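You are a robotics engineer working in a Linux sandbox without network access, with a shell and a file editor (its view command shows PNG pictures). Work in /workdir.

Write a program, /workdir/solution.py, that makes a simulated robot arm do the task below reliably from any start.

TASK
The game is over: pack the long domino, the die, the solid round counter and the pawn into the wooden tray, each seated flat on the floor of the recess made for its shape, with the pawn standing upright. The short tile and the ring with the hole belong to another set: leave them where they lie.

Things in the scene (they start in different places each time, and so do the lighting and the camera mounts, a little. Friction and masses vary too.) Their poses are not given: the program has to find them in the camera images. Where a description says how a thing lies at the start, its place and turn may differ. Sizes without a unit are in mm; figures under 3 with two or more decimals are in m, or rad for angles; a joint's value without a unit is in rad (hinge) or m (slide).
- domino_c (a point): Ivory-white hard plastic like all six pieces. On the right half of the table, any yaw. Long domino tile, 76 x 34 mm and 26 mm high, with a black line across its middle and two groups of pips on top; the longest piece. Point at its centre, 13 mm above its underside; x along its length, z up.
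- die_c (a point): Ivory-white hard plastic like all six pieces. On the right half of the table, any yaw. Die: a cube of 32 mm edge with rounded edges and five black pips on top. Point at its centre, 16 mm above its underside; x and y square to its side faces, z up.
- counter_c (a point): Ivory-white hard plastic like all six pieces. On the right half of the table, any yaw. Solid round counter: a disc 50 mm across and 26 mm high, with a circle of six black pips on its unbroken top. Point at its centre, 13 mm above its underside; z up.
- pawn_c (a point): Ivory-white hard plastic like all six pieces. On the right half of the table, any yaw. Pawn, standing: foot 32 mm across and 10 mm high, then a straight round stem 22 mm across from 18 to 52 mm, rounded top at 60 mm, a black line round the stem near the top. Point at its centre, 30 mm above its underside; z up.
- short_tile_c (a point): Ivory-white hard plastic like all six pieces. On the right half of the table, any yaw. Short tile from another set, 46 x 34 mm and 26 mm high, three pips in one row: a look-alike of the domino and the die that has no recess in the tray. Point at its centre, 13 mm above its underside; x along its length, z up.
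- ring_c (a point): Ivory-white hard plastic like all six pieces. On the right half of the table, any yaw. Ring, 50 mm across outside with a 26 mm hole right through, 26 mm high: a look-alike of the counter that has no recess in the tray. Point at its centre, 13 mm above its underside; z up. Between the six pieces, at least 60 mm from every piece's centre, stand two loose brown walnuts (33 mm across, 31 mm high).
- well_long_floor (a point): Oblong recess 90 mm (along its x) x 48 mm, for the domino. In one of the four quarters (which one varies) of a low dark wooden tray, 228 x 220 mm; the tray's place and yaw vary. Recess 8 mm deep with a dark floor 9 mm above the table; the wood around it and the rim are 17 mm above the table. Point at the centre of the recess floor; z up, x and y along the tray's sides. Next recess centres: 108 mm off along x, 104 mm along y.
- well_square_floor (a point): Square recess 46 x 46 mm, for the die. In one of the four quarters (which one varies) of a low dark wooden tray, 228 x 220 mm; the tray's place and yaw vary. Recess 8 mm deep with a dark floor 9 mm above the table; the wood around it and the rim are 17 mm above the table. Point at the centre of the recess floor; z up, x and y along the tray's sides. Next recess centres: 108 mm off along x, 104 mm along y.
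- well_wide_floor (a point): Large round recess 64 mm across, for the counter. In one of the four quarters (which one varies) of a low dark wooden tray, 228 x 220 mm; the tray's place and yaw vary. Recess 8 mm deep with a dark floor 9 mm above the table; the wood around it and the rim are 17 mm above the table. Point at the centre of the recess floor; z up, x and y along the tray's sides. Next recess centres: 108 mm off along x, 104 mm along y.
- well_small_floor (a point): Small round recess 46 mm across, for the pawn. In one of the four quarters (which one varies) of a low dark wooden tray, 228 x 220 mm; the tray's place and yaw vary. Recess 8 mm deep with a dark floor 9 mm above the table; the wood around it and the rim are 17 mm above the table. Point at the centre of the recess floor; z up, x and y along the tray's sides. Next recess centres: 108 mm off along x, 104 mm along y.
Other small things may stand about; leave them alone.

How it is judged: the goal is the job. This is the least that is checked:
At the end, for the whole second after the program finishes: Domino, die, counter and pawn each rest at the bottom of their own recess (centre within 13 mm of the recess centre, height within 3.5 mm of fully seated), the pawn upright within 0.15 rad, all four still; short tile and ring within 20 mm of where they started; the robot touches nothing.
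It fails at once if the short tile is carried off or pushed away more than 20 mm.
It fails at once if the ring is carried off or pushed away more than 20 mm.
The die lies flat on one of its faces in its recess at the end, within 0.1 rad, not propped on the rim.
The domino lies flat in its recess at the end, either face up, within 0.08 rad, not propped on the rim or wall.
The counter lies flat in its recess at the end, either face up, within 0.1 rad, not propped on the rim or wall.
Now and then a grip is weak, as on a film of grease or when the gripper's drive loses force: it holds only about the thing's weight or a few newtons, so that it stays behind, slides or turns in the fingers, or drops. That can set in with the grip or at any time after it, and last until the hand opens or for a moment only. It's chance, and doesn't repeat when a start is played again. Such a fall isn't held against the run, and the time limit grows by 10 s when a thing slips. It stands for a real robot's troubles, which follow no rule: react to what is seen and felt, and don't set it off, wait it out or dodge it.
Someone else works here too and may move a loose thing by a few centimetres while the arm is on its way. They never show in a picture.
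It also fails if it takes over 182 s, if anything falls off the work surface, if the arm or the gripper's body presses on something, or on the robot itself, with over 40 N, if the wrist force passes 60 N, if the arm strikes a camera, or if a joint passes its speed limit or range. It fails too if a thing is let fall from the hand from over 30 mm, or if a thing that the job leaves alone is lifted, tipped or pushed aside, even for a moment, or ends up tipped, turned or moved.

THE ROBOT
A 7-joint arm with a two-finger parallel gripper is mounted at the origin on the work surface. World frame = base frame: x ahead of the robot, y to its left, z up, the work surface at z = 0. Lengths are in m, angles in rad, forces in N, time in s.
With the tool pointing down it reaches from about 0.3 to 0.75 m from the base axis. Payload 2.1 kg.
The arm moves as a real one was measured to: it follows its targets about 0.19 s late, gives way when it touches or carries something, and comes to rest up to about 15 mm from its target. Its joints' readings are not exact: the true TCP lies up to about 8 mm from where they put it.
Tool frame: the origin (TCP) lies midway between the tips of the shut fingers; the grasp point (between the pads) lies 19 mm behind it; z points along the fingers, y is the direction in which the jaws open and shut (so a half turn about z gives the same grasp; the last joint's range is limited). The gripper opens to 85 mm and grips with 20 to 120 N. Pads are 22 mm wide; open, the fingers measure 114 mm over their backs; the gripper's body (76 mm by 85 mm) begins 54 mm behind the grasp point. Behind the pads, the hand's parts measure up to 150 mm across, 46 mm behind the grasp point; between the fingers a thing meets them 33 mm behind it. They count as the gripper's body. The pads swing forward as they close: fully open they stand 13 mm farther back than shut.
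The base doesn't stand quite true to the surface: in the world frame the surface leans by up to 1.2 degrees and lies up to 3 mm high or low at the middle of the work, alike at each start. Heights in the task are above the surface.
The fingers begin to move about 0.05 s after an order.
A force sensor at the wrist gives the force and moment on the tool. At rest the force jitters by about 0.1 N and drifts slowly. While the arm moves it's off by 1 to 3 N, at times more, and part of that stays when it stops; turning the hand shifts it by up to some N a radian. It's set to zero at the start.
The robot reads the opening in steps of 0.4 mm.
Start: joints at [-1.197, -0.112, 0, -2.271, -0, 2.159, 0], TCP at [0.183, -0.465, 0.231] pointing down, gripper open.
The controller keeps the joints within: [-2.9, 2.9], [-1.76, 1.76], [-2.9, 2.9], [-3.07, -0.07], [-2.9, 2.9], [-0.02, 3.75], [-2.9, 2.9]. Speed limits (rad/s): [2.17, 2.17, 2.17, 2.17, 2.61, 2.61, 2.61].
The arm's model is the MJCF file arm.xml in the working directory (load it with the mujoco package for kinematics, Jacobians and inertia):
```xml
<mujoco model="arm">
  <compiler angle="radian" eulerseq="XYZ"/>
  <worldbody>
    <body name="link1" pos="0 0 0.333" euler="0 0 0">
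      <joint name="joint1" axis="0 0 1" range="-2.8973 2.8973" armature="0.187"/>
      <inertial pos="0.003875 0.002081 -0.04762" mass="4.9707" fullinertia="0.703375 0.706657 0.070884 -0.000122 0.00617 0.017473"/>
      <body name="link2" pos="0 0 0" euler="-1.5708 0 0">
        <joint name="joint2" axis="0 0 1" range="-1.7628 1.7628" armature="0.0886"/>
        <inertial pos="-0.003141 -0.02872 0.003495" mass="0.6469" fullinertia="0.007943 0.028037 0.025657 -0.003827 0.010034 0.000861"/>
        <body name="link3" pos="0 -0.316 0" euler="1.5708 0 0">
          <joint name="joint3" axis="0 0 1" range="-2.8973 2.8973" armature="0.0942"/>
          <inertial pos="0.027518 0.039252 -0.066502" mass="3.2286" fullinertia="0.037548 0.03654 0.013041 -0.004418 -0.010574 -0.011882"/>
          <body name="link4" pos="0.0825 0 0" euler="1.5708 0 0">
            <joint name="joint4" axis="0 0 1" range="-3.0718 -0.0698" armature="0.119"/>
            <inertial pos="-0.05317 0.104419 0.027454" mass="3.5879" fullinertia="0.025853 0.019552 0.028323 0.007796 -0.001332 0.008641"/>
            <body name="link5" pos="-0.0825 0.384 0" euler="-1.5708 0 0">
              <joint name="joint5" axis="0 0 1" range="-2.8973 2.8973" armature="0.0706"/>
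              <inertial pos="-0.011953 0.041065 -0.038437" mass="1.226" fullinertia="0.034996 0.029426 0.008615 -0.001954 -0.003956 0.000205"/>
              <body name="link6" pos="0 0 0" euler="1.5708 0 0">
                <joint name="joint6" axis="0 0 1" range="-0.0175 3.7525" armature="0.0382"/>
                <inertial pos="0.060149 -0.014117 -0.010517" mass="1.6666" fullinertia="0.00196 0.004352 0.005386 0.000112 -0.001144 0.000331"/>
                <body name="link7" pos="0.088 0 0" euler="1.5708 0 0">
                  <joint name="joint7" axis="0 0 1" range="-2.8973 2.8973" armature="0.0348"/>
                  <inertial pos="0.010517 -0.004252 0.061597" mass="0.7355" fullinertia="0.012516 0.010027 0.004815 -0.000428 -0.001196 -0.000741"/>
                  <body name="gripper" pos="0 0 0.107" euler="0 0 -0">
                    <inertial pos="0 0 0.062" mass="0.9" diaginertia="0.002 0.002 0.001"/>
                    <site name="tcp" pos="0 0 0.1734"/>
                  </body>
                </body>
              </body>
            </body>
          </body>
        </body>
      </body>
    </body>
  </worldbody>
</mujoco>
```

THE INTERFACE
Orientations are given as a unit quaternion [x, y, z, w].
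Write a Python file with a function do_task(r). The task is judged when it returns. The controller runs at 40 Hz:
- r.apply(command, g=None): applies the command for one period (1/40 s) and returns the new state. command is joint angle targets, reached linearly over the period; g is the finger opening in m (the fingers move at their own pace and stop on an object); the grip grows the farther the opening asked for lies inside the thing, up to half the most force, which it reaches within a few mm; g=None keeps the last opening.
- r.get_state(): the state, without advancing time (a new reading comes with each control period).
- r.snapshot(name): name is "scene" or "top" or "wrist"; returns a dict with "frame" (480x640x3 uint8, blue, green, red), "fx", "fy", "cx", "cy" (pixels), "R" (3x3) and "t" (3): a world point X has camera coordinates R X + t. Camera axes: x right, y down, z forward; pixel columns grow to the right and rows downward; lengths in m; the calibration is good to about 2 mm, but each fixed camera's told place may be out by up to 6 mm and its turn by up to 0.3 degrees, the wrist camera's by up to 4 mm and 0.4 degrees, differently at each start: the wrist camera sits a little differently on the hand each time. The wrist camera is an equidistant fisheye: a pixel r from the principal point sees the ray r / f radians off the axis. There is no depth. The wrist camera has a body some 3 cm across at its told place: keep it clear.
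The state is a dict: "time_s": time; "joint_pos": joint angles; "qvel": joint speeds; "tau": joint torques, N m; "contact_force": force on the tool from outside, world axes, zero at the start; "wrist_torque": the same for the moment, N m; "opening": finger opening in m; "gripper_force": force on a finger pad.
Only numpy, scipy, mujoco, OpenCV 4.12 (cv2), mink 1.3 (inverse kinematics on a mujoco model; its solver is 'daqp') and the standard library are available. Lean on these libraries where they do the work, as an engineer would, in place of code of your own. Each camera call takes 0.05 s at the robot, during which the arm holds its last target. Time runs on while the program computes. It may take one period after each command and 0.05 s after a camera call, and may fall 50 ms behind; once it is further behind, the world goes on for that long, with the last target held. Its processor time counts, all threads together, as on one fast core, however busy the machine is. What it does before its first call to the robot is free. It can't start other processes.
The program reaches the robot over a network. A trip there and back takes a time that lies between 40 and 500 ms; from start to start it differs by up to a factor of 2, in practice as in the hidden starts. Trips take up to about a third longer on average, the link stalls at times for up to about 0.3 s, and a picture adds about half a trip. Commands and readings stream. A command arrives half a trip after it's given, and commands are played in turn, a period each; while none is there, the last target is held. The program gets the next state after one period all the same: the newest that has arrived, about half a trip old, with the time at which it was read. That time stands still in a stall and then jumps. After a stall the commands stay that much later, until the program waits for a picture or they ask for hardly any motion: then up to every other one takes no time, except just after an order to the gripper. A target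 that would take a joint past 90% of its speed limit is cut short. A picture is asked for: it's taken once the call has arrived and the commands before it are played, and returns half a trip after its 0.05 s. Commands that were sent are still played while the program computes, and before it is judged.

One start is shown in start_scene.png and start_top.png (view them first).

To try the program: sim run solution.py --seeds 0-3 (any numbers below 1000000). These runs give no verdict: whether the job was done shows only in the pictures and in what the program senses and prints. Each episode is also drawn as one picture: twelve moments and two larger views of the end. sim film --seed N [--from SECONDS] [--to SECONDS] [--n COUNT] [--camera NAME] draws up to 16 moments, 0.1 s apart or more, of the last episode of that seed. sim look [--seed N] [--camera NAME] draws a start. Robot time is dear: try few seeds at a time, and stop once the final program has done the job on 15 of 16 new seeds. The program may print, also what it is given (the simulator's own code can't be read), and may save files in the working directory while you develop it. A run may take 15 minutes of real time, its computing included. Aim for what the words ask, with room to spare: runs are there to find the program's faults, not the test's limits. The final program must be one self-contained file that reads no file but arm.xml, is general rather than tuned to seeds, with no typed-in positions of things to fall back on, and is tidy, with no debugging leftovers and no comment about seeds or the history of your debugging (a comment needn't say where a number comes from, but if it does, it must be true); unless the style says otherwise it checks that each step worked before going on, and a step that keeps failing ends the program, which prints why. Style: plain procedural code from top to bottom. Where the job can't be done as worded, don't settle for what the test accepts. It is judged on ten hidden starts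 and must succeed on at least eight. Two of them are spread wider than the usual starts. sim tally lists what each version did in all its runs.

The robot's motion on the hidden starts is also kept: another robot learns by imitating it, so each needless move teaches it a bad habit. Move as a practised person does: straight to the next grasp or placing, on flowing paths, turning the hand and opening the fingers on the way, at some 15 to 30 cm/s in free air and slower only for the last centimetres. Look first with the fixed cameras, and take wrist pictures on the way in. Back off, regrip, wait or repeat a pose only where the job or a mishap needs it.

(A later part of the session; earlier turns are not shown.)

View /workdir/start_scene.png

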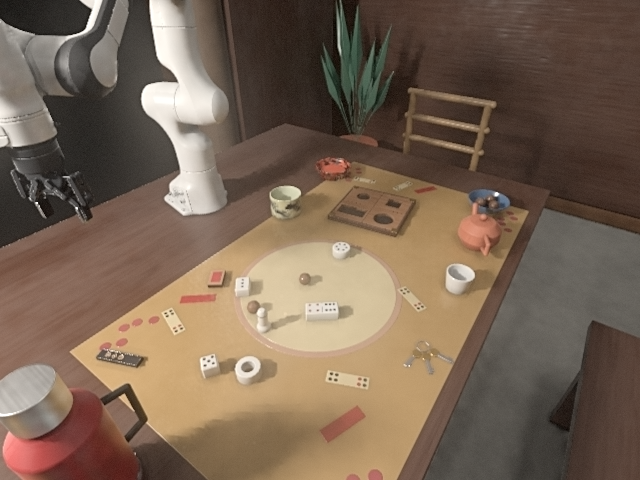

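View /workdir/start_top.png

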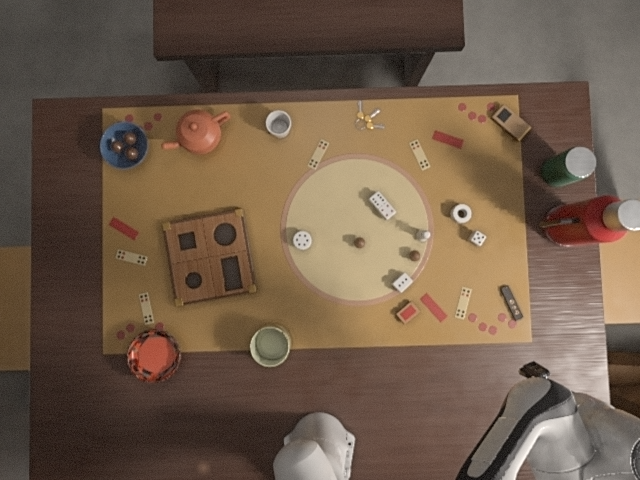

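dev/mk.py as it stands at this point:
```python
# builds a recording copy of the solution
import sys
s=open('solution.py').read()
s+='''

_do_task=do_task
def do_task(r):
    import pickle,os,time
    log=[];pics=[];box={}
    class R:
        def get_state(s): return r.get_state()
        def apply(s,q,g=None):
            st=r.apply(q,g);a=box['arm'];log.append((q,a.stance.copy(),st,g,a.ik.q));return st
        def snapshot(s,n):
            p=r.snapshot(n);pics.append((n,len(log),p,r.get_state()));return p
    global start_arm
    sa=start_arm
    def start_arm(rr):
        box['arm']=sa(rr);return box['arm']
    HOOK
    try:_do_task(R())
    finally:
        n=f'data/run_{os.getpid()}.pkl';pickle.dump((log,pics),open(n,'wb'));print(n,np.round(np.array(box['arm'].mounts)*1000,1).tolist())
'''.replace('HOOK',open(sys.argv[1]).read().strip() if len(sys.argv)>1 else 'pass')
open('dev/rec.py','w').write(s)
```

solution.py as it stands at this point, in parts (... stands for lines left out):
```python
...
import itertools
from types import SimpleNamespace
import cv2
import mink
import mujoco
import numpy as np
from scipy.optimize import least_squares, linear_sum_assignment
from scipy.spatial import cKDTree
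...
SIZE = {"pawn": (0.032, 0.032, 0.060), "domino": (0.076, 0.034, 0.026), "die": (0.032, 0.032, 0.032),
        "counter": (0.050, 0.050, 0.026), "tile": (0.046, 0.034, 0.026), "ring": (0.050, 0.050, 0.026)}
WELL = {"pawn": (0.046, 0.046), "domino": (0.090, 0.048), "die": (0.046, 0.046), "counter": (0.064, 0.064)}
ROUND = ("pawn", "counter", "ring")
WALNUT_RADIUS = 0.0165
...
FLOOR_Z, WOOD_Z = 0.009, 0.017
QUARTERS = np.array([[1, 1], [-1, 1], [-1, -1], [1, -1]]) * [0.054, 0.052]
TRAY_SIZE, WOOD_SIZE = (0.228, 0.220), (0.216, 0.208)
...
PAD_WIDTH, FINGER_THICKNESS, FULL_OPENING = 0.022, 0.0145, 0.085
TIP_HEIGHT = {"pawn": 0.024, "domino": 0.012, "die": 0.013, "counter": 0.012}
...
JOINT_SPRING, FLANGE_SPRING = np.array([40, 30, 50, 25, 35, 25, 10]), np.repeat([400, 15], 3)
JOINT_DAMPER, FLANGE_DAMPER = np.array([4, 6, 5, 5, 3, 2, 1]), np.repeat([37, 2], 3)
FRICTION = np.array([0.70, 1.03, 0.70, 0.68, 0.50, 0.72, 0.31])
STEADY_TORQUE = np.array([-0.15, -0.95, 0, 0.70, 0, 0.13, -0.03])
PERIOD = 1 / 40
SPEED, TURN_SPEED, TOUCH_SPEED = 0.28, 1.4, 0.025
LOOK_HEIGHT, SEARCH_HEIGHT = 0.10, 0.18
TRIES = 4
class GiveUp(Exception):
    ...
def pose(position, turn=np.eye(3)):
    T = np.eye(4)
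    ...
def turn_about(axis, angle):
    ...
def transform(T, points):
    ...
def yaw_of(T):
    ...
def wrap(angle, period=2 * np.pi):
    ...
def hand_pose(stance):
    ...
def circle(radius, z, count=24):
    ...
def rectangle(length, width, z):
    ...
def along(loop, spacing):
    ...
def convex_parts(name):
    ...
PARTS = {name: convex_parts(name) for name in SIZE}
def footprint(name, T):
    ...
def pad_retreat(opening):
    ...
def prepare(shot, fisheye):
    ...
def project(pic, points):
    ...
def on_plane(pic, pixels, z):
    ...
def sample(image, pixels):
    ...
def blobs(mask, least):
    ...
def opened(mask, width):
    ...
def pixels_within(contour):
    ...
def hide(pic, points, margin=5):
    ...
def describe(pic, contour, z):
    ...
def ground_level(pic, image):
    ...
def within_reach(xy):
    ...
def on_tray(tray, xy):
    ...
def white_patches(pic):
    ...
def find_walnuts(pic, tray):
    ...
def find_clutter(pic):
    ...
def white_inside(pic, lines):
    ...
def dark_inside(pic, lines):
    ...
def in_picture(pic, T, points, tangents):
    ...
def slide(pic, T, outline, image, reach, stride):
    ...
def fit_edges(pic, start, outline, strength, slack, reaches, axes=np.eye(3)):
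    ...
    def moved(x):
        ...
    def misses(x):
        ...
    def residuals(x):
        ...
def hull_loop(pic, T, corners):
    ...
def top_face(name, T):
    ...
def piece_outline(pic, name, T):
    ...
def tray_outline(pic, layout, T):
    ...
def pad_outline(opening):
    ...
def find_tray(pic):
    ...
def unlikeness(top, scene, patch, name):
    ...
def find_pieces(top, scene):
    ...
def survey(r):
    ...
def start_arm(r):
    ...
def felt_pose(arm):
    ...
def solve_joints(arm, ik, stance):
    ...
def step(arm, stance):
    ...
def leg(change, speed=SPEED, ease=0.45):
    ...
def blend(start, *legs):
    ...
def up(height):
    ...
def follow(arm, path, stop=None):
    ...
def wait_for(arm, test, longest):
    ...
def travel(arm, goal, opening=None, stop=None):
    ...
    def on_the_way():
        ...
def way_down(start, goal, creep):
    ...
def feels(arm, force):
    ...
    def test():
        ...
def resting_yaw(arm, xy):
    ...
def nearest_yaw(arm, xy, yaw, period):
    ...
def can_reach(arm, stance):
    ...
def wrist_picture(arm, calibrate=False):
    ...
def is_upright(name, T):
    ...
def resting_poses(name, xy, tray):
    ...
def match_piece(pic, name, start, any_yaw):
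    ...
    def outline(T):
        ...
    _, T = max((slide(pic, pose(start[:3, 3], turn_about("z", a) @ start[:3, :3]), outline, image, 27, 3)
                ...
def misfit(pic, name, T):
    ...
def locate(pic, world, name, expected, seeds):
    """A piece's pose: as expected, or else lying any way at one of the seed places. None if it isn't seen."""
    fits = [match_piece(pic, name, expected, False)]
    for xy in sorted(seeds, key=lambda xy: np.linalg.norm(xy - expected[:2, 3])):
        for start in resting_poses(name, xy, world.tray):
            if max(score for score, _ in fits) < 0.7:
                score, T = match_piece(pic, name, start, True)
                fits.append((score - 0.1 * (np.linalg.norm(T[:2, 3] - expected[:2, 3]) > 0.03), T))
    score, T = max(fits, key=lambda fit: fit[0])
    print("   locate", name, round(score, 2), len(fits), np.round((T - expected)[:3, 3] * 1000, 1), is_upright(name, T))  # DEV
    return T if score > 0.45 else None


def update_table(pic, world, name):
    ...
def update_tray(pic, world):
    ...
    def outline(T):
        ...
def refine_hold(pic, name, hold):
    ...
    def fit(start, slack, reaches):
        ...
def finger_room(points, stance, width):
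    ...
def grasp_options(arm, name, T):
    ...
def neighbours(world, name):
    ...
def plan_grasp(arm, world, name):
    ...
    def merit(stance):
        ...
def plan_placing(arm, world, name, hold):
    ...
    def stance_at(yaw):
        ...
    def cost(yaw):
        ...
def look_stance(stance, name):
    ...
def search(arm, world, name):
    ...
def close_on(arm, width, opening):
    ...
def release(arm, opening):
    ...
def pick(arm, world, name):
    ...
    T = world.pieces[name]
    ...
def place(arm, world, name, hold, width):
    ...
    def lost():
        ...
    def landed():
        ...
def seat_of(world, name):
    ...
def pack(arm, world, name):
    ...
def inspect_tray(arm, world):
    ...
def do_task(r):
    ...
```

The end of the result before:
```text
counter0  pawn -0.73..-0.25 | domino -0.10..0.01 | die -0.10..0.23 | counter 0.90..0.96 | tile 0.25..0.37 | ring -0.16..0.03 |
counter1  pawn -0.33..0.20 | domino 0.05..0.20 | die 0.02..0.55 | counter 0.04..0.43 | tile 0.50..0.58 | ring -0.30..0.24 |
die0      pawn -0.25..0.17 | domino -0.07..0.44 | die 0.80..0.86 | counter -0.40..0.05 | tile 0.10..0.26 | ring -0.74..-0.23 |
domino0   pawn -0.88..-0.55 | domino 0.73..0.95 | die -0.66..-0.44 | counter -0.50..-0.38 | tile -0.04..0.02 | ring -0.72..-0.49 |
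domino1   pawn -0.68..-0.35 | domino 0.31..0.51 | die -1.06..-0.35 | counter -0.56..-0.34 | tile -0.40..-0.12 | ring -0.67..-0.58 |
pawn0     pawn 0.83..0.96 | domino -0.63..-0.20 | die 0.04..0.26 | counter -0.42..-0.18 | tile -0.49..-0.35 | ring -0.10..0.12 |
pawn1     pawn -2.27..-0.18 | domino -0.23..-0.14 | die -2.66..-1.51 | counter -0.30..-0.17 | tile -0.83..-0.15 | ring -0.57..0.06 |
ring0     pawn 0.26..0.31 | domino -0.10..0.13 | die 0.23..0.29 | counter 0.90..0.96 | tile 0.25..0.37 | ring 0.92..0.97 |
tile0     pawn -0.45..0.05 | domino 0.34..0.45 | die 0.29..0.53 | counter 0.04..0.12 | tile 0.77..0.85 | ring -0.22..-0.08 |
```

```bash
cd /workdir; python - <<'E'
s=open('solution.py').read()
s=s.replace('''                fits.append((score - 0.1 * (np.linalg.norm(T[:2, 3] - expected[:2, 3]) > 0.03), T))
''','''                surprises = (np.linalg.norm((T - expected)[:2, 3]) > 0.03, not is_upright(name, T))
                fits.append((score - 0.07 * sum(surprises), T))
''').replace("return T if score > 0.45 else None","return T if score > 0.5 else None")
open('solution.py','w').write(s)
E
python dev/mk.py; sim run dev/rec.py --seeds 2-7 | tee dev/out1.txt
```

```text
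seed 2: ran (43.2 s, 0.44 s of it while the program computed)
  peaks (forces smoothed over 0.04 s; joint_speed as a share of its limit): {'wrist_N': 13.63, 'joint_speed': 0.4}; upsets: ['domino was moved 19 mm at 3.8 s']
  printed:
    pawn 0.0
       grasp room 73 [ 0.654 -0.125  0.023 -0.189  0.   ]
       locate pawn 0.81 1 [ 6.5 -6.7 -0.8] True
       locate domino 0.88 2 [ 18.8 -16.2   3.4] True
       locate tile 0.82 1 [ 2.8 -9.4  1.8] True
       grasp room 74 [ 0.661 -0.132  0.022 -0.197  0.   ]
       grip [1.  0.3 0.5] 0.020352000000000002 58
       hold 0.44 0.44 [ 0.1  0.2 -0.1] [0. 0. 0.]
       tray 0.99 [-3.2  2.2  0.3] [-3. -0.]
       touch [ 0.3 -0.3 -2.2] [-0.9 -0.   3.3] -17.5 [ 0.605  0.111  0.033  0.182 -0.003]
    domino 10.8667
       grasp room 110 [ 0.583 -0.18   0.013 -1.585  0.   ]
       locate domino 0.86 1 [0.6 2.1 2.1] True
       locate tile 0.81 1 [ 1.1  1.4 -0. ] True
       grasp room 112 [ 0.584 -0.178  0.015 -1.586  0.   ]
       grip [ 1.2 -0.3  1.2] 0.032256 62
       hold 0.8 0.8 [-0.8 -0.   0.2] [0. 0. 0.]
       tray 0.91 [-0.3  2.8  1.8] [-1. -3.]
       touch [ 0.7 -1.1  1.6] [-1.7 -0.3  6.2] -15.6 [ 0.501  0.144  0.022 -0.28  -0.001]
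    counter 19.8333
       grasp room 102 [ 0.376 -0.395  0.007 -1.369  0.   ]
       locate counter 0.99 1 [-7.2  1.2  2.5] True
       locate die 0.79 1 [-4.4  2.7  0.4] True
       grasp room 111 [ 0.369 -0.394  0.01  -1.377  0.   ]
       grip [ 0.7 -0.2  1.7] 0.048 64
       hold 0.5 0.95 [-2.1  0.5 -2.7] [-0.    0.02 -0.  ]
       tray 0.93 [-0.5 -0.4 -0.3] [-1. -3.]
       touch [ 0.  -1.2  0.7] [-3.2 -0.5  6.4] -12.5 [ 0.473  0.043  0.017 -0.466  0.019]
    die 29.85
       grasp room 127 [ 0.483 -0.42   0.011 -0.675  0.   ]
       locate die 0.83 1 [-3.   0.2  1. ] True
       grasp room 120 [ 0.48  -0.42   0.012 -0.657  0.   ]
       grip [1.1 0.2 1. ] 0.031104 60
       hold 0.76 0.76 [ 0.4  0.4 -0. ] [0. 0. 0.]
       tray 0.99 [-0.6 -2.  -1.8] [-3. -2.]
       touch [ 1.2  0.3 -2.2] [-0.8  0.4  3.4] -19.3 [ 0.574  0.012  0.021 -0.283 -0.002]
       tray 0.98 [ 2.3 -0.1  0.2] [-3. -1.]
       locate pawn 0.78 1 [ 1.3 -1.7  0.3] True
       locate domino 0.67 3 [ 2.1 -1.6  6.1] True
       locate die 0.78 1 [ 0.7 -0.4  0.6] True
       locate counter 0.84 1 [ 1.1 -0.9  2.6] True
    All four pieces sit in their recesses.
    data/run_11811.pkl [[-3.9, 3.4, -0.3], [-4.3, 3.3, -1.1], [-4.2, 3.4, -0.4], [-2.6, 4.0, 2.0]]
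seed 3: ran (61.13 s, 1.6 s of it while the program computed)
  peaks (forces smoothed over 0.04 s; joint_speed as a share of its limit): {'wrist_N': 16.18, 'joint_speed': 0.35}; upsets: ['domino was moved 25 mm at 2.2 s']
  printed:
    pawn 0.0
       grasp room 161 [ 0.407 -0.508  0.023 -0.896  0.   ]
       locate pawn 0.89 1 [ 1.   3.5 -0.3] True
       grasp room 161 [ 0.408 -0.505  0.023 -0.892  0.   ]
       grip [1.  0.7 0.7] 0.020736 53
       hold 0.27 0.27 [-0.2  0.2 -0. ] [0. 0. 0.]
       tray 0.97 [ 6.5 -3.6  3. ] [ 4. -3.]
       touch [ 0.8 -0.2 -7.4] [-0.9 -0.5  2.3] -18.1 [ 0.506  0.245  0.035  0.451 -0.002]
    counter 10.275
       grasp room 121 [ 0.46  -0.078  0.007 -0.169  0.   ]
       locate counter 0.96 1 [ 3.4 -4.7  1.3] True
       locate die 0.53 1 [ 7.9 -6.3  0.2] True
       locate ring 0.83 2 [ 7.1 -2.7 -0. ] True
       grasp room 119 [ 0.463 -0.083  0.009 -0.178  0.   ]
       grip [ 1.9 -0.2  1.3] 0.048 63
       hold 0.66 0.66 [-0.6  0.2 -0.2] [0. 0. 0.]
       tray 0.95 [-1.3 -0.3 -2.5] [ 1. -1.]
       touch [ 0.1  0.1 -0.4] [-2.2 -0.7  4.2] -10.6 [ 0.514  0.142  0.018  0.269 -0.002]
    die 17.875
       grasp room 107 [ 0.548 -0.181  0.011 -0.009  0.   ]
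       locate die 0.84 1 [-5.5  2.   0.3] True
       locate ring 0.89 1 [-5.1 -1.6  0.3] True
       grasp room 118 [ 0.542 -0.179  0.011 -0.007  0.   ]
       grip [ 1.5 -0.3  1.1] 0.031104 60
       hold 0.5 0.89 [0.8 0.2 1.3] [0.    0.057 0.   ]
       tray 0.98 [ 1.  -1.5 -0.6] [ 7. -6.]
       touch [ 1.7 -1.7 -2.8] [-1.1 -0.3  3.7] -11.8 [0.614 0.25  0.022 0.062 0.055]
    domino 26.1417
       grasp room 53 [ 0.551 -0.353  0.01  -1.783  0.   ]
       locate domino 0.91 1 [-12.9  14.8   2.2] True
       grasp room 37 [ 0.539 -0.339  0.012 -1.805  0.   ]
       grip [0.7 0.8 0.7] 0.03264 63
       hold 0.44 0.92 [-3.5  0.1 -3. ] [ 0.     0.037 -0.   ]
       tray 0.92 [-1.4 -0.1 -0.5] [ 1. -7.]
       touch [ 1.1 -0.3  3.7] [-0.3  0.1 -0.9] -4.9 [0.621 0.146 0.016 0.061 0.039]
       tray 0.96 [ 2.7 -0.5 -0.4] [ 4. -4.]
       locate pawn 0.82 1 [-0.4 -3.5  0.5] True
       locate domino 0.33 3 [-5.7 -3.6  9.1] False
    The domino doesn't sit in its recess.
       locate die 0.57 2 [ 2.1 -3.6 -0.2] True
       locate counter 0.96 1 [ 0.5 -0.7  2.9] True
    domino 36.9333
       grasp room 72 [0.621 0.145 0.018 0.061 0.   ]
       locate domino 0.63 15 [ 1.1 -1.4  2. ] True
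       locate die 0.79 1 [ 0.7 -2.6 -1.4] True
       locate counter 1.0 1 [ 1.1 -2.5  2. ] True
       grasp room 70 [0.622 0.144 0.02  0.062 0.   ]
       grip [0.9 0.  0.3] 0.033408 23
       hold 0.79 0.79 [-1.5 -0.1  0. ] [0. 0. 0.]
       tray 0.92 [-2.7  0.4  0.1] [ 1. -6.]
       touch [ 1.1 -0.7  2.3] [-1.  -0.   2.6] -10.0 [0.621 0.146 0.018 0.061 0.002]
       tray 0.96 [ 2.7 -0.4 -0.4] [ 4. -5.]
       locate pawn 0.77 1 [-0.5 -3.6  0.5] True
       locate domino 0.35 3 [-6.2 -4.1  9.6] False
    The domino doesn't sit in its recess.
       locate die 0.57 2 [ 2.1 -3.5 -0.3] True
       locate counter 0.94 1 [ 0.5 -0.7  2.9] True
    domino 44.5667
       grasp room 69 [0.621 0.145 0.018 0.061 0.   ]
       locate domino 0.82 2 [-1.4 -1.2  6.5] True
       locate die 0.82 1 [ 0.7  0.5 -1.1] True
       locate counter 1.0 1 [ 0.2 -0.   0.5] True
       grasp room 71 [0.62  0.144 0.024 0.038 0.   ]
       grip [ 1.1 -0.3  0.7] 0.033408 19
       hold 0.51 0.51 [-0.6 -0.3  0.4] [0. 0. 0.]
       tray 0.9 [-2.6  0.3  0.5] [ 1. -5.]
       touch [ 1.2 -0.9  6.1] [-1.6 -0.2  5.1] -7.4 [ 0.62   0.145  0.019  0.059 -0.002]
       tray 0.96 [ 2.8 -0.3 -0.4] [ 3. -5.]
       locate pawn 0.77 1 [-0.5 -3.6  0.5] True
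       locate domino 0.07 3 [-15.5   8.1   7. ] True
    The domino doesn't sit in its recess.
       locate die 0.61 2 [ 2.  -3.5 -0.1] True
       locate counter 0.94 1 [ 0.5 -0.7  2.9] True
    domino 52.0083
       grasp room 69 [0.621 0.145 0.018 0.061 0.   ]
       locate domino 0.85 2 [-0.8 -1.8  6.9] True
       locate die 0.82 1 [ 0.5  0.4 -0.8] True
       locate counter 0.99 1 [ 0.2 -0.   0. ] True
       grasp room 72 [0.621 0.144 0.025 0.054 0.   ]
       grip [ 0.8 -0.3  0.2] 0.033408 19
       hold 0.46 0.46 [-0.4 -0.3  0.4] [0. 0. 0.]
       tray 0.91 [-2.6  0.3  0.4] [ 1. -5.]
       touch [ 1.1 -0.6  6.5] [-1.6 -0.4  5.2] -7.4 [ 0.62   0.145  0.019  0.059 -0.002]
       tray 0.96 [ 2.7 -0.3 -0.5] [ 4. -5.]
       locate pawn 0.75 1 [-0.4 -3.7  0.4] True
       locate domino 0.13 3 [-15.6   8.2   7.1] True
    The domino doesn't sit in its recess.
       locate die 0.6 2 [-1.  -4.7  6.3] True
       locate counter 0.98 1 [ 0.5 -0.8  2.9] True
    Stopped: still not seated: domino.
    data/run_11815.pkl [[-1.7, 2.2, -0.4], [-0.9, 2.8, 1.7], [-0.6, 2.9, 1.9], [-1.1, 2.9, 0.8], [-0.5, 3.0, 1.6], [-0.5, 3.0, 1.6], [-0.5, 3.0, 1.6]]
seed 4: ran (43.18 s, 0.38 s of it while the program computed)
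  peaks (forces smoothed over 0.04 s; joint_speed as a share of its limit): {'wrist_N': 10.57, 'joint_speed': 0.38}
  printed:
    pawn 0.0
       grasp room 194 [ 0.644 -0.222  0.023 -0.331  0.   ]
       locate pawn 0.7 1 [11.8 -9.5 -0.7] True
       grasp room 184 [ 0.656 -0.231  0.022 -0.339  0.   ]
       grip [1.  0.4 0.4] 0.020352000000000002 58
       hold 0.58 0.58 [-0.8  0.4  0.1] [0. 0. 0.]
       tray 0.99 [-2.2  6.6 -0.5] [-2. -7.]
       touch [ 0.3 -0.6 -0.2] [ 0.5 -0.2  3.4] -9.3 [ 0.481  0.181  0.031  0.359 -0.003]
    counter 10.075
       grasp room 46 [ 0.535 -0.137  0.007 -0.251  0.   ]
       locate counter 0.95 1 [-5.5  0.8  0.2] True
       locate die 0.61 2 [-3.7 -1.8 -0.8] True
       locate ring 1.0 1 [-5.4 -0.   0.6] True
       grasp room 48 [ 0.53  -0.136  0.008 -0.252  0.   ]
       grip [ 2.  -0.   1.3] 0.048 63
       hold 0.85 0.85 [-0.9  0.7  0.2] [0. 0. 0.]
       tray 0.98 [-0.9 -2.9 -2.1] [-6. -3.]
       touch [-0.5 -0.4  1.4] [-2.2 -0.9  3.9] -5.6 [ 0.585  0.148  0.016  0.247 -0.003]
    die 17.6
       grasp room 115 [ 0.498 -0.223  0.01  -0.06   0.   ]
       locate die 0.83 1 [-1.4  1.9  0.4] True
       grasp room 115 [ 0.497 -0.221  0.011 -0.078  0.   ]
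       grip [ 1.1 -0.8  1.4] 0.031104 60
    The die has slipped out of the fingers; fetching it.
    die 22.3917
       grasp room 117 [ 0.497 -0.221  0.011 -0.077  0.   ]
       locate die 0.75 1 [ 0.9 -1.4 -0.9] True
       grasp room 123 [ 0.498 -0.223  0.01  -0.081  0.   ]
       grip [ 1.5 -0.3  1. ] 0.031104 59
       hold 0.73 0.73 [-0.4  0.1  0.3] [0. 0. 0.]
       tray 1.0 [ 1.9 -0.1  1. ] [-5. -1.]
       touch [ 0.3 -0.5 -1.5] [-1.  -0.6  4.7] -11.2 [ 0.614  0.249  0.02   1.285 -0.002]
    domino 29.7
       grasp room 140 [ 0.401 -0.386  0.01  -1.14   0.   ]
       locate domino 0.78 1 [-7.3 -1.7  4.6] True
       grasp room 164 [ 0.394 -0.388  0.014 -1.084  0.   ]
       grip [ 1.2 -0.5  3.3] 0.03264 62
       hold 0.62 0.62 [-0.8  0.5 -0.2] [0. 0. 0.]
       tray 0.76 [-0.1  2.1  1.8] [-3. -0.]
       touch [ 0.1 -1.1  0.6] [ 0.2 -0.7  2. ] -7.4 [ 0.512  0.279  0.022 -0.285 -0.003]
       tray 0.96 [ 0.6 -2.3 -1.4] [-4.  3.]
       locate pawn 0.98 1 [ 1.3 -1.8  0.1] True
       locate domino 0.69 3 [ 2.  -1.5  6.8] True
       locate die 0.7 1 [ 1.4 -3.8 -0.2] True
       locate counter 0.95 1 [ 0.3 -1.4  1.5] True
    All four pieces sit in their recesses.
    data/run_11814.pkl [[0.1, 2.7, -2.3], [-0.1, 3.3, -1.5], [0.1, 3.0, -2.2], [0.1, 2.9, -2.3], [0.7, 2.6, -1.2]]
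seed 5: ran (42.44 s, 0.43 s of it while the program computed)
  peaks (forces smoothed over 0.04 s; joint_speed as a share of its limit): {'wrist_N': 11.89, 'joint_speed': 0.33}
  printed:
    pawn 0.0
       grasp room 152 [0.516 0.007 0.023 0.014 0.   ]
       locate pawn 0.8 1 [ 5.1 -3.5 -1.1] True
       locate domino 0.75 2 [ 8.6 -3.7  0. ] True
       grasp room 166 [0.521 0.004 0.022 0.008 0.   ]
       grip [1.5 0.2 0.9] 0.020352000000000002 58
       hold 0.51 0.51 [-0.8  0.3  0.1] [0. 0. 0.]
       tray 0.89 [-1.   1.9 -0.5] [-8. -2.]
       touch [ 0.5 -0.8  0.5] [-1.2 -1.4  4.1] -12.5 [ 0.511  0.277  0.033  0.496 -0.002]
    domino 10.0083
       grasp room 209 [0.623 0.04  0.01  0.191 0.   ]
       locate domino 0.9 1 [-2.8 -0.6  2.4] True
       grasp room 201 [0.62  0.039 0.012 0.192 0.   ]
       grip [0.9 0.1 0.5] 0.033408 22
       hold 0.78 0.78 [-1.  -0.   0.2] [0. 0. 0.]
       tray 0.89 [-1.2  2.5  2. ] [-3. -5.]
       touch [ 1.3 -0.5  2.4] [-0.8 -0.9  2.9] -9.3 [ 0.403  0.293  0.021 -0.144 -0.002]
    counter 17.625
       grasp room 34 [ 0.531 -0.276  0.007 -1.646  0.   ]
       locate counter 0.92 1 [-4.  -5.5  0.7] True
       locate die 0.42 2 [-5.6 -8.5  0. ] True
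       locate ring 0.94 1 [-1.2 -3.8  1.7] True
       grasp room 44 [ 0.527 -0.282  0.008 -1.657  0.   ]
       grip [ 0.3 -0.2  0.4] 0.048384 48
       hold 0.71 0.71 [-0.9  0.6 -0.2] [0. 0. 0.]
       tray 1.0 [ 1.6 -1.9 -1.7] [-7.  2.]
       touch [ 0.2 -1.3 -0.9] [-0.9 -1.4  2.8] -10.0 [ 0.526  0.379  0.017 -0.54  -0.001]
    die 27.65
       grasp room 99 [ 0.449 -0.376  0.011 -2.367  0.   ]
       locate die 0.79 1 [-4.7 -4.2  0.7] True
       locate tile 0.55 2 [-6.5 -6.7  2.3] True
       grasp room 104 [ 0.444 -0.38   0.012 -2.23   0.   ]
       grip [-0.2  0.1  0.6] 0.031104 60
       hold 0.68 0.68 [-0.   0.   0.1] [0. 0. 0.]
       tray 0.98 [-0.3  1.3  1.1] [-1. -0.]
       touch [ 1.  -1.6 -2.1] [-4.  -4.2  5.9] -16.2 [ 0.418  0.396  0.021 -0.15  -0.001]
       tray 1.0 [ 1.7 -1.3 -1.1] [ 1. -1.]
       locate pawn 0.91 1 [ 1.6 -1.5 -0. ] True
       locate domino 0.94 1 [3.1 0.5 3.9] True
       locate die 0.66 2 [ 0.3 -0.8  0.8] True
       locate counter 0.84 1 [ 0.1 -0.8  1.8] True
    All four pieces sit in their recesses.
    data/run_11812.pkl [[2.0, 3.7, -1.6], [1.8, 3.8, -2.1], [3.0, 3.7, -1.5], [2.2, 3.9, -1.2]]
seed 6: ran (53.78 s, 0.38 s of it while the program computed)
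  peaks (forces smoothed over 0.04 s; joint_speed as a share of its limit): {'wrist_N': 13.25, 'joint_speed': 0.39}
  printed:
    pawn 0.0
       grasp room 96 [ 0.41  -0.133  0.023 -0.315  0.   ]
       locate pawn 0.82 1 [ 2.1 -4.8 -1.3] True
       locate die 0.69 2 [ 7.7 -4.6 -0.4] True
       locate ring 0.71 1 [ 6.  -2.8 -0.1] True
       grasp room 100 [ 0.412 -0.138  0.022 -0.323  0.   ]
       grip [1.6 0.  1.2] 0.020352000000000002 50
       hold 0.25 0.25 [-0.5  0.1  0. ] [0. 0. 0.]
       tray 1.0 [4.2 2.8 0. ] [-7. -2.]
       touch [ 1.3 -0.5 -4.7] [-1.7 -0.9  3.9] -19.3 [ 0.538  0.358  0.034  0.587 -0.002]
    domino 11.2
       grasp room 155 [ 0.675  0.001  0.01  -0.561  0.   ]
       locate domino 0.94 1 [-0.2  0.3  1.4] True
       grasp room 155 [ 0.675  0.001  0.011 -0.557  0.   ]
       grip [-0.3 -0.6  1. ] 0.033408 23
    The domino has slipped out of the fingers; fetching it.
    domino 16.875
       grasp room 155 [ 0.676  0.001  0.01  -0.558  0.   ]
       locate domino 0.93 1 [-0.5 -0.5  2. ] True
       grasp room 155 [ 0.676  0.     0.012 -0.556  0.   ]
       grip [ 0.6 -0.   0.4] 0.03264 58
       hold 0.71 0.71 [-1.5  0.2  0.1] [0. 0. 0.]
       tray 0.95 [-1.1  2.6  1.8] [-3. -2.]
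       touch [ 0.2 -1.9  1. ] [-0.8 -0.2 -0.4] -9.3 [ 0.431  0.369  0.021 -0.082 -0.002]
    die 25.0
       grasp room 32 [ 0.528 -0.185  0.01  -1.313  0.   ]
       locate die 0.85 1 [-5.2 -0.  -0.5] True
       locate ring 1.0 1 [-3.5 -1.2  1.3] True
       grasp room 37 [ 0.523 -0.185  0.01  -1.304  0.   ]
       grip [ 1.  -0.   0.9] 0.031104 60
    The die has slipped out of the fingers; fetching it.
    die 30.95
       grasp room 36 [ 0.524 -0.185  0.011 -1.304  0.   ]
       locate die 0.78 1 [ 0.1 -0.2 -0.7] True
       locate ring 1.0 1 [-0.   0.1  0.3] True
       grasp room 36 [ 0.524 -0.185  0.01  -1.296  0.   ]
       grip [ 0.8 -0.2  0.7] 0.031104 60
       hold 0.72 0.72 [-0.3  0.1  0. ] [0. 0. 0.]
       tray 1.0 [-1.   0.5 -0.5] [-2. -2.]
       touch [ 1.3 -1.4 -2.1] [-5.8 -3.2  8.9] -15.6 [ 0.42   0.266  0.022 -0.078 -0.001]
    counter 39.25
       grasp room 76 [ 0.564 -0.384  0.007 -1.241  0.   ]
       locate counter 0.94 1 [-5.2 -2.   1.7] True
       locate tile 0.86 1 [-7.8 -3.6  2.4] True
       grasp room 79 [ 0.559 -0.386  0.009 -1.247  0.   ]
       grip [ 0.  -0.2  2.4] 0.048 62
       hold 0.75 0.75 [-0.6  0.5 -0.3] [0. 0. 0.]
       tray 0.99 [ 0.  -2.8 -1.3] [-5.  1.]
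       touch [ 0.8 -1.1 -1.4] [-1.8 -0.1  3.5] -15.0 [ 0.527  0.255  0.019 -0.192 -0.003]
       tray 1.0 [2.5 0.3 0.2] [-4.  3.]
       locate pawn 0.93 1 [ 0.4 -3.8 -0.1] True
       locate domino 0.55 3 [ 2.3 -3.8  1.8] True
       locate die 0.71 1 [-0.7 -1.8  0.5] True
       locate counter 0.93 1 [ 1.8 -0.8  1.7] True
    All four pieces sit in their recesses.
    data/run_13909.pkl [[-1.0, 4.0, 2.9], [-1.0, 4.1, 2.7], [-1.0, 4.1, 2.7], [-1.1, 4.1, 2.6], [-1.1, 4.1, 2.7], [-1.4, 4.0, 2.6]]
seed 7: ran (46.08 s, 0.47 s of it while the program computed)
  peaks (forces smoothed over 0.04 s; joint_speed as a share of its limit): {'wrist_N': 11.11, 'joint_speed': 0.39}
  printed:
    pawn 0.0
       grasp room 81 [ 0.659 -0.233  0.023 -0.341  0.   ]
       locate pawn 0.78 1 [ 6.1 -4.4 -0.8] True
       locate ring 0.73 1 [  4.4 -10.4   2.2] True
       grasp room 84 [ 0.665 -0.238  0.022 -0.344  0.   ]
       grip [1.1 0.6 0.5] 0.020352000000000002 58
       hold 0.27 0.27 [-0.3  0.1  0. ] [0. 0. 0.]
       tray 1.0 [5.6 7.1 0.8] [-9. -4.]
       touch [ 1.2 -0.5 -0.3] [-1.7 -0.2  5. ] -8.7 [ 0.492  0.256  0.033  0.48  -0.003]
    counter 9.8417
       grasp room 119 [ 0.435 -0.045  0.007 -0.104  0.   ]
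       locate counter 0.93 1 [1.9 4.8 2.2] True
       grasp room 114 [ 0.437 -0.04   0.01  -0.092  0.   ]
       grip [ 2.2 -0.5  1.9] 0.048 62
       hold 0.84 0.84 [-0.9  0.7  0.1] [0. 0. 0.]
       tray 0.93 [-2.2  0.3 -0.3] [-3. -4.]
       touch [ 1.2 -0.7  0.7] [-1.4  0.   3.1] -7.4 [ 0.473  0.156  0.019  0.316 -0.003]
    domino 16.9833
       grasp room 35 [ 0.479 -0.33   0.01  -0.764  0.   ]
       locate domino 0.88 1 [-5.   1.9  5.3] True
       locate die 0.78 1 [ 0.  -1.1  0.1] True
       grasp room 41 [ 0.474 -0.328  0.015 -0.784  0.   ]
       grip [0.9 0.3 1. ] 0.033408 22
       hold 0.48 0.77 [-1.8 -0.2  3.9] [ 0.     0.037 -0.   ]
       tray 0.99 [ 0.5 -2.4 -0.3] [-8.  0.]
       touch [ 0.3 -2.5  1.1] [-0.7  0.   1.2] -3.7 [ 0.598  0.234  0.024 -0.185  0.035]
    die 25.8417
       grasp room 49 [ 0.532 -0.401  0.011 -1.118  0.   ]
       locate die 0.78 1 [-3.6  2.2  0.4] True
       locate ring 0.96 1 [-3.9  3.9  1.1] True
       grasp room 50 [ 0.529 -0.399  0.011 -1.141  0.   ]
       grip [1.1 0.8 1. ] 0.031104 60
       hold 0.74 0.74 [-0.1  0.2  0. ] [0. 0. 0.]
       tray 0.97 [-1.5  0.  -0.4] [-10.   5.]
       touch [ 0.8  0.7 -3.4] [-2.  -0.9  5.3] -15.6 [ 0.575  0.132  0.022 -0.183 -0.   ]
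       tray 0.99 [ 3.1 -0.1  0. ] [-6.  2.]
       locate pawn 0.87 1 [ 2.8 -2.6  0.6] True
       locate domino 0.47 3 [-15.4  -2.1   5.9] True
    The domino doesn't sit in its recess.
       locate die 0.88 1 [-0.6 -0.   0.6] True
       locate counter 0.89 1 [ 4.  -0.   2.5] True
    domino 36.9
       grasp room 72 [ 0.598  0.234  0.019 -0.184  0.   ]
       locate domino 0.81 1 [ 1.1 -2.8  3.7] True
       locate pawn 0.98 1 [ 1.6 -3.6  1.1] True
       locate die 0.73 1 [ 1.3 -1.  -0.3] True
       grasp room 69 [ 0.599  0.232  0.022 -0.186  0.   ]
       grip [ 0.8 -0.1  0.4] 0.03264 55
       hold 0.75 0.75 [-1.9  0.2  0.6] [0. 0. 0.]
       tray 0.99 [-1.6  0.   0.1] [-8.  2.]
       touch [ 1.7 -0.8  2.8] [-2.  -0.4  6.4] -14.3 [ 0.599  0.234  0.02  -0.183  0.005]
       tray 1.0 [ 1.5 -0.  -0.1] [-7.  4.]
       locate pawn 0.88 1 [ 2.9 -2.5  0.7] True
       locate domino 0.52 3 [ 3.7 -1.3  5.4] True
       locate die 0.86 1 [-0.9  0.1  1. ] True
       locate counter 0.92 1 [ 4.  -0.   2.6] True
    All four pieces sit in their recesses.
    data/run_13945.pkl [[-0.7, 1.9, 1.7], [-1.4, 1.6, 0.9], [-1.2, 1.8, 0.6], [-1.1, 1.8, 1.0], [-1.2, 1.9, 0.6]]
seed 2 drawn, picture: /workdir/pics/film_22_2.png
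seed 3 drawn, picture: /workdir/pics/film_22_3.png
seed 4 drawn, picture: /workdir/pics/film_22_4.png
seed 5 drawn, picture: /workdir/pics/film_22_5.png
seed 6 drawn, picture: /workdir/pics/film_22_6.png
seed 7 drawn, picture: /workdir/pics/film_22_7.png
6 run
```

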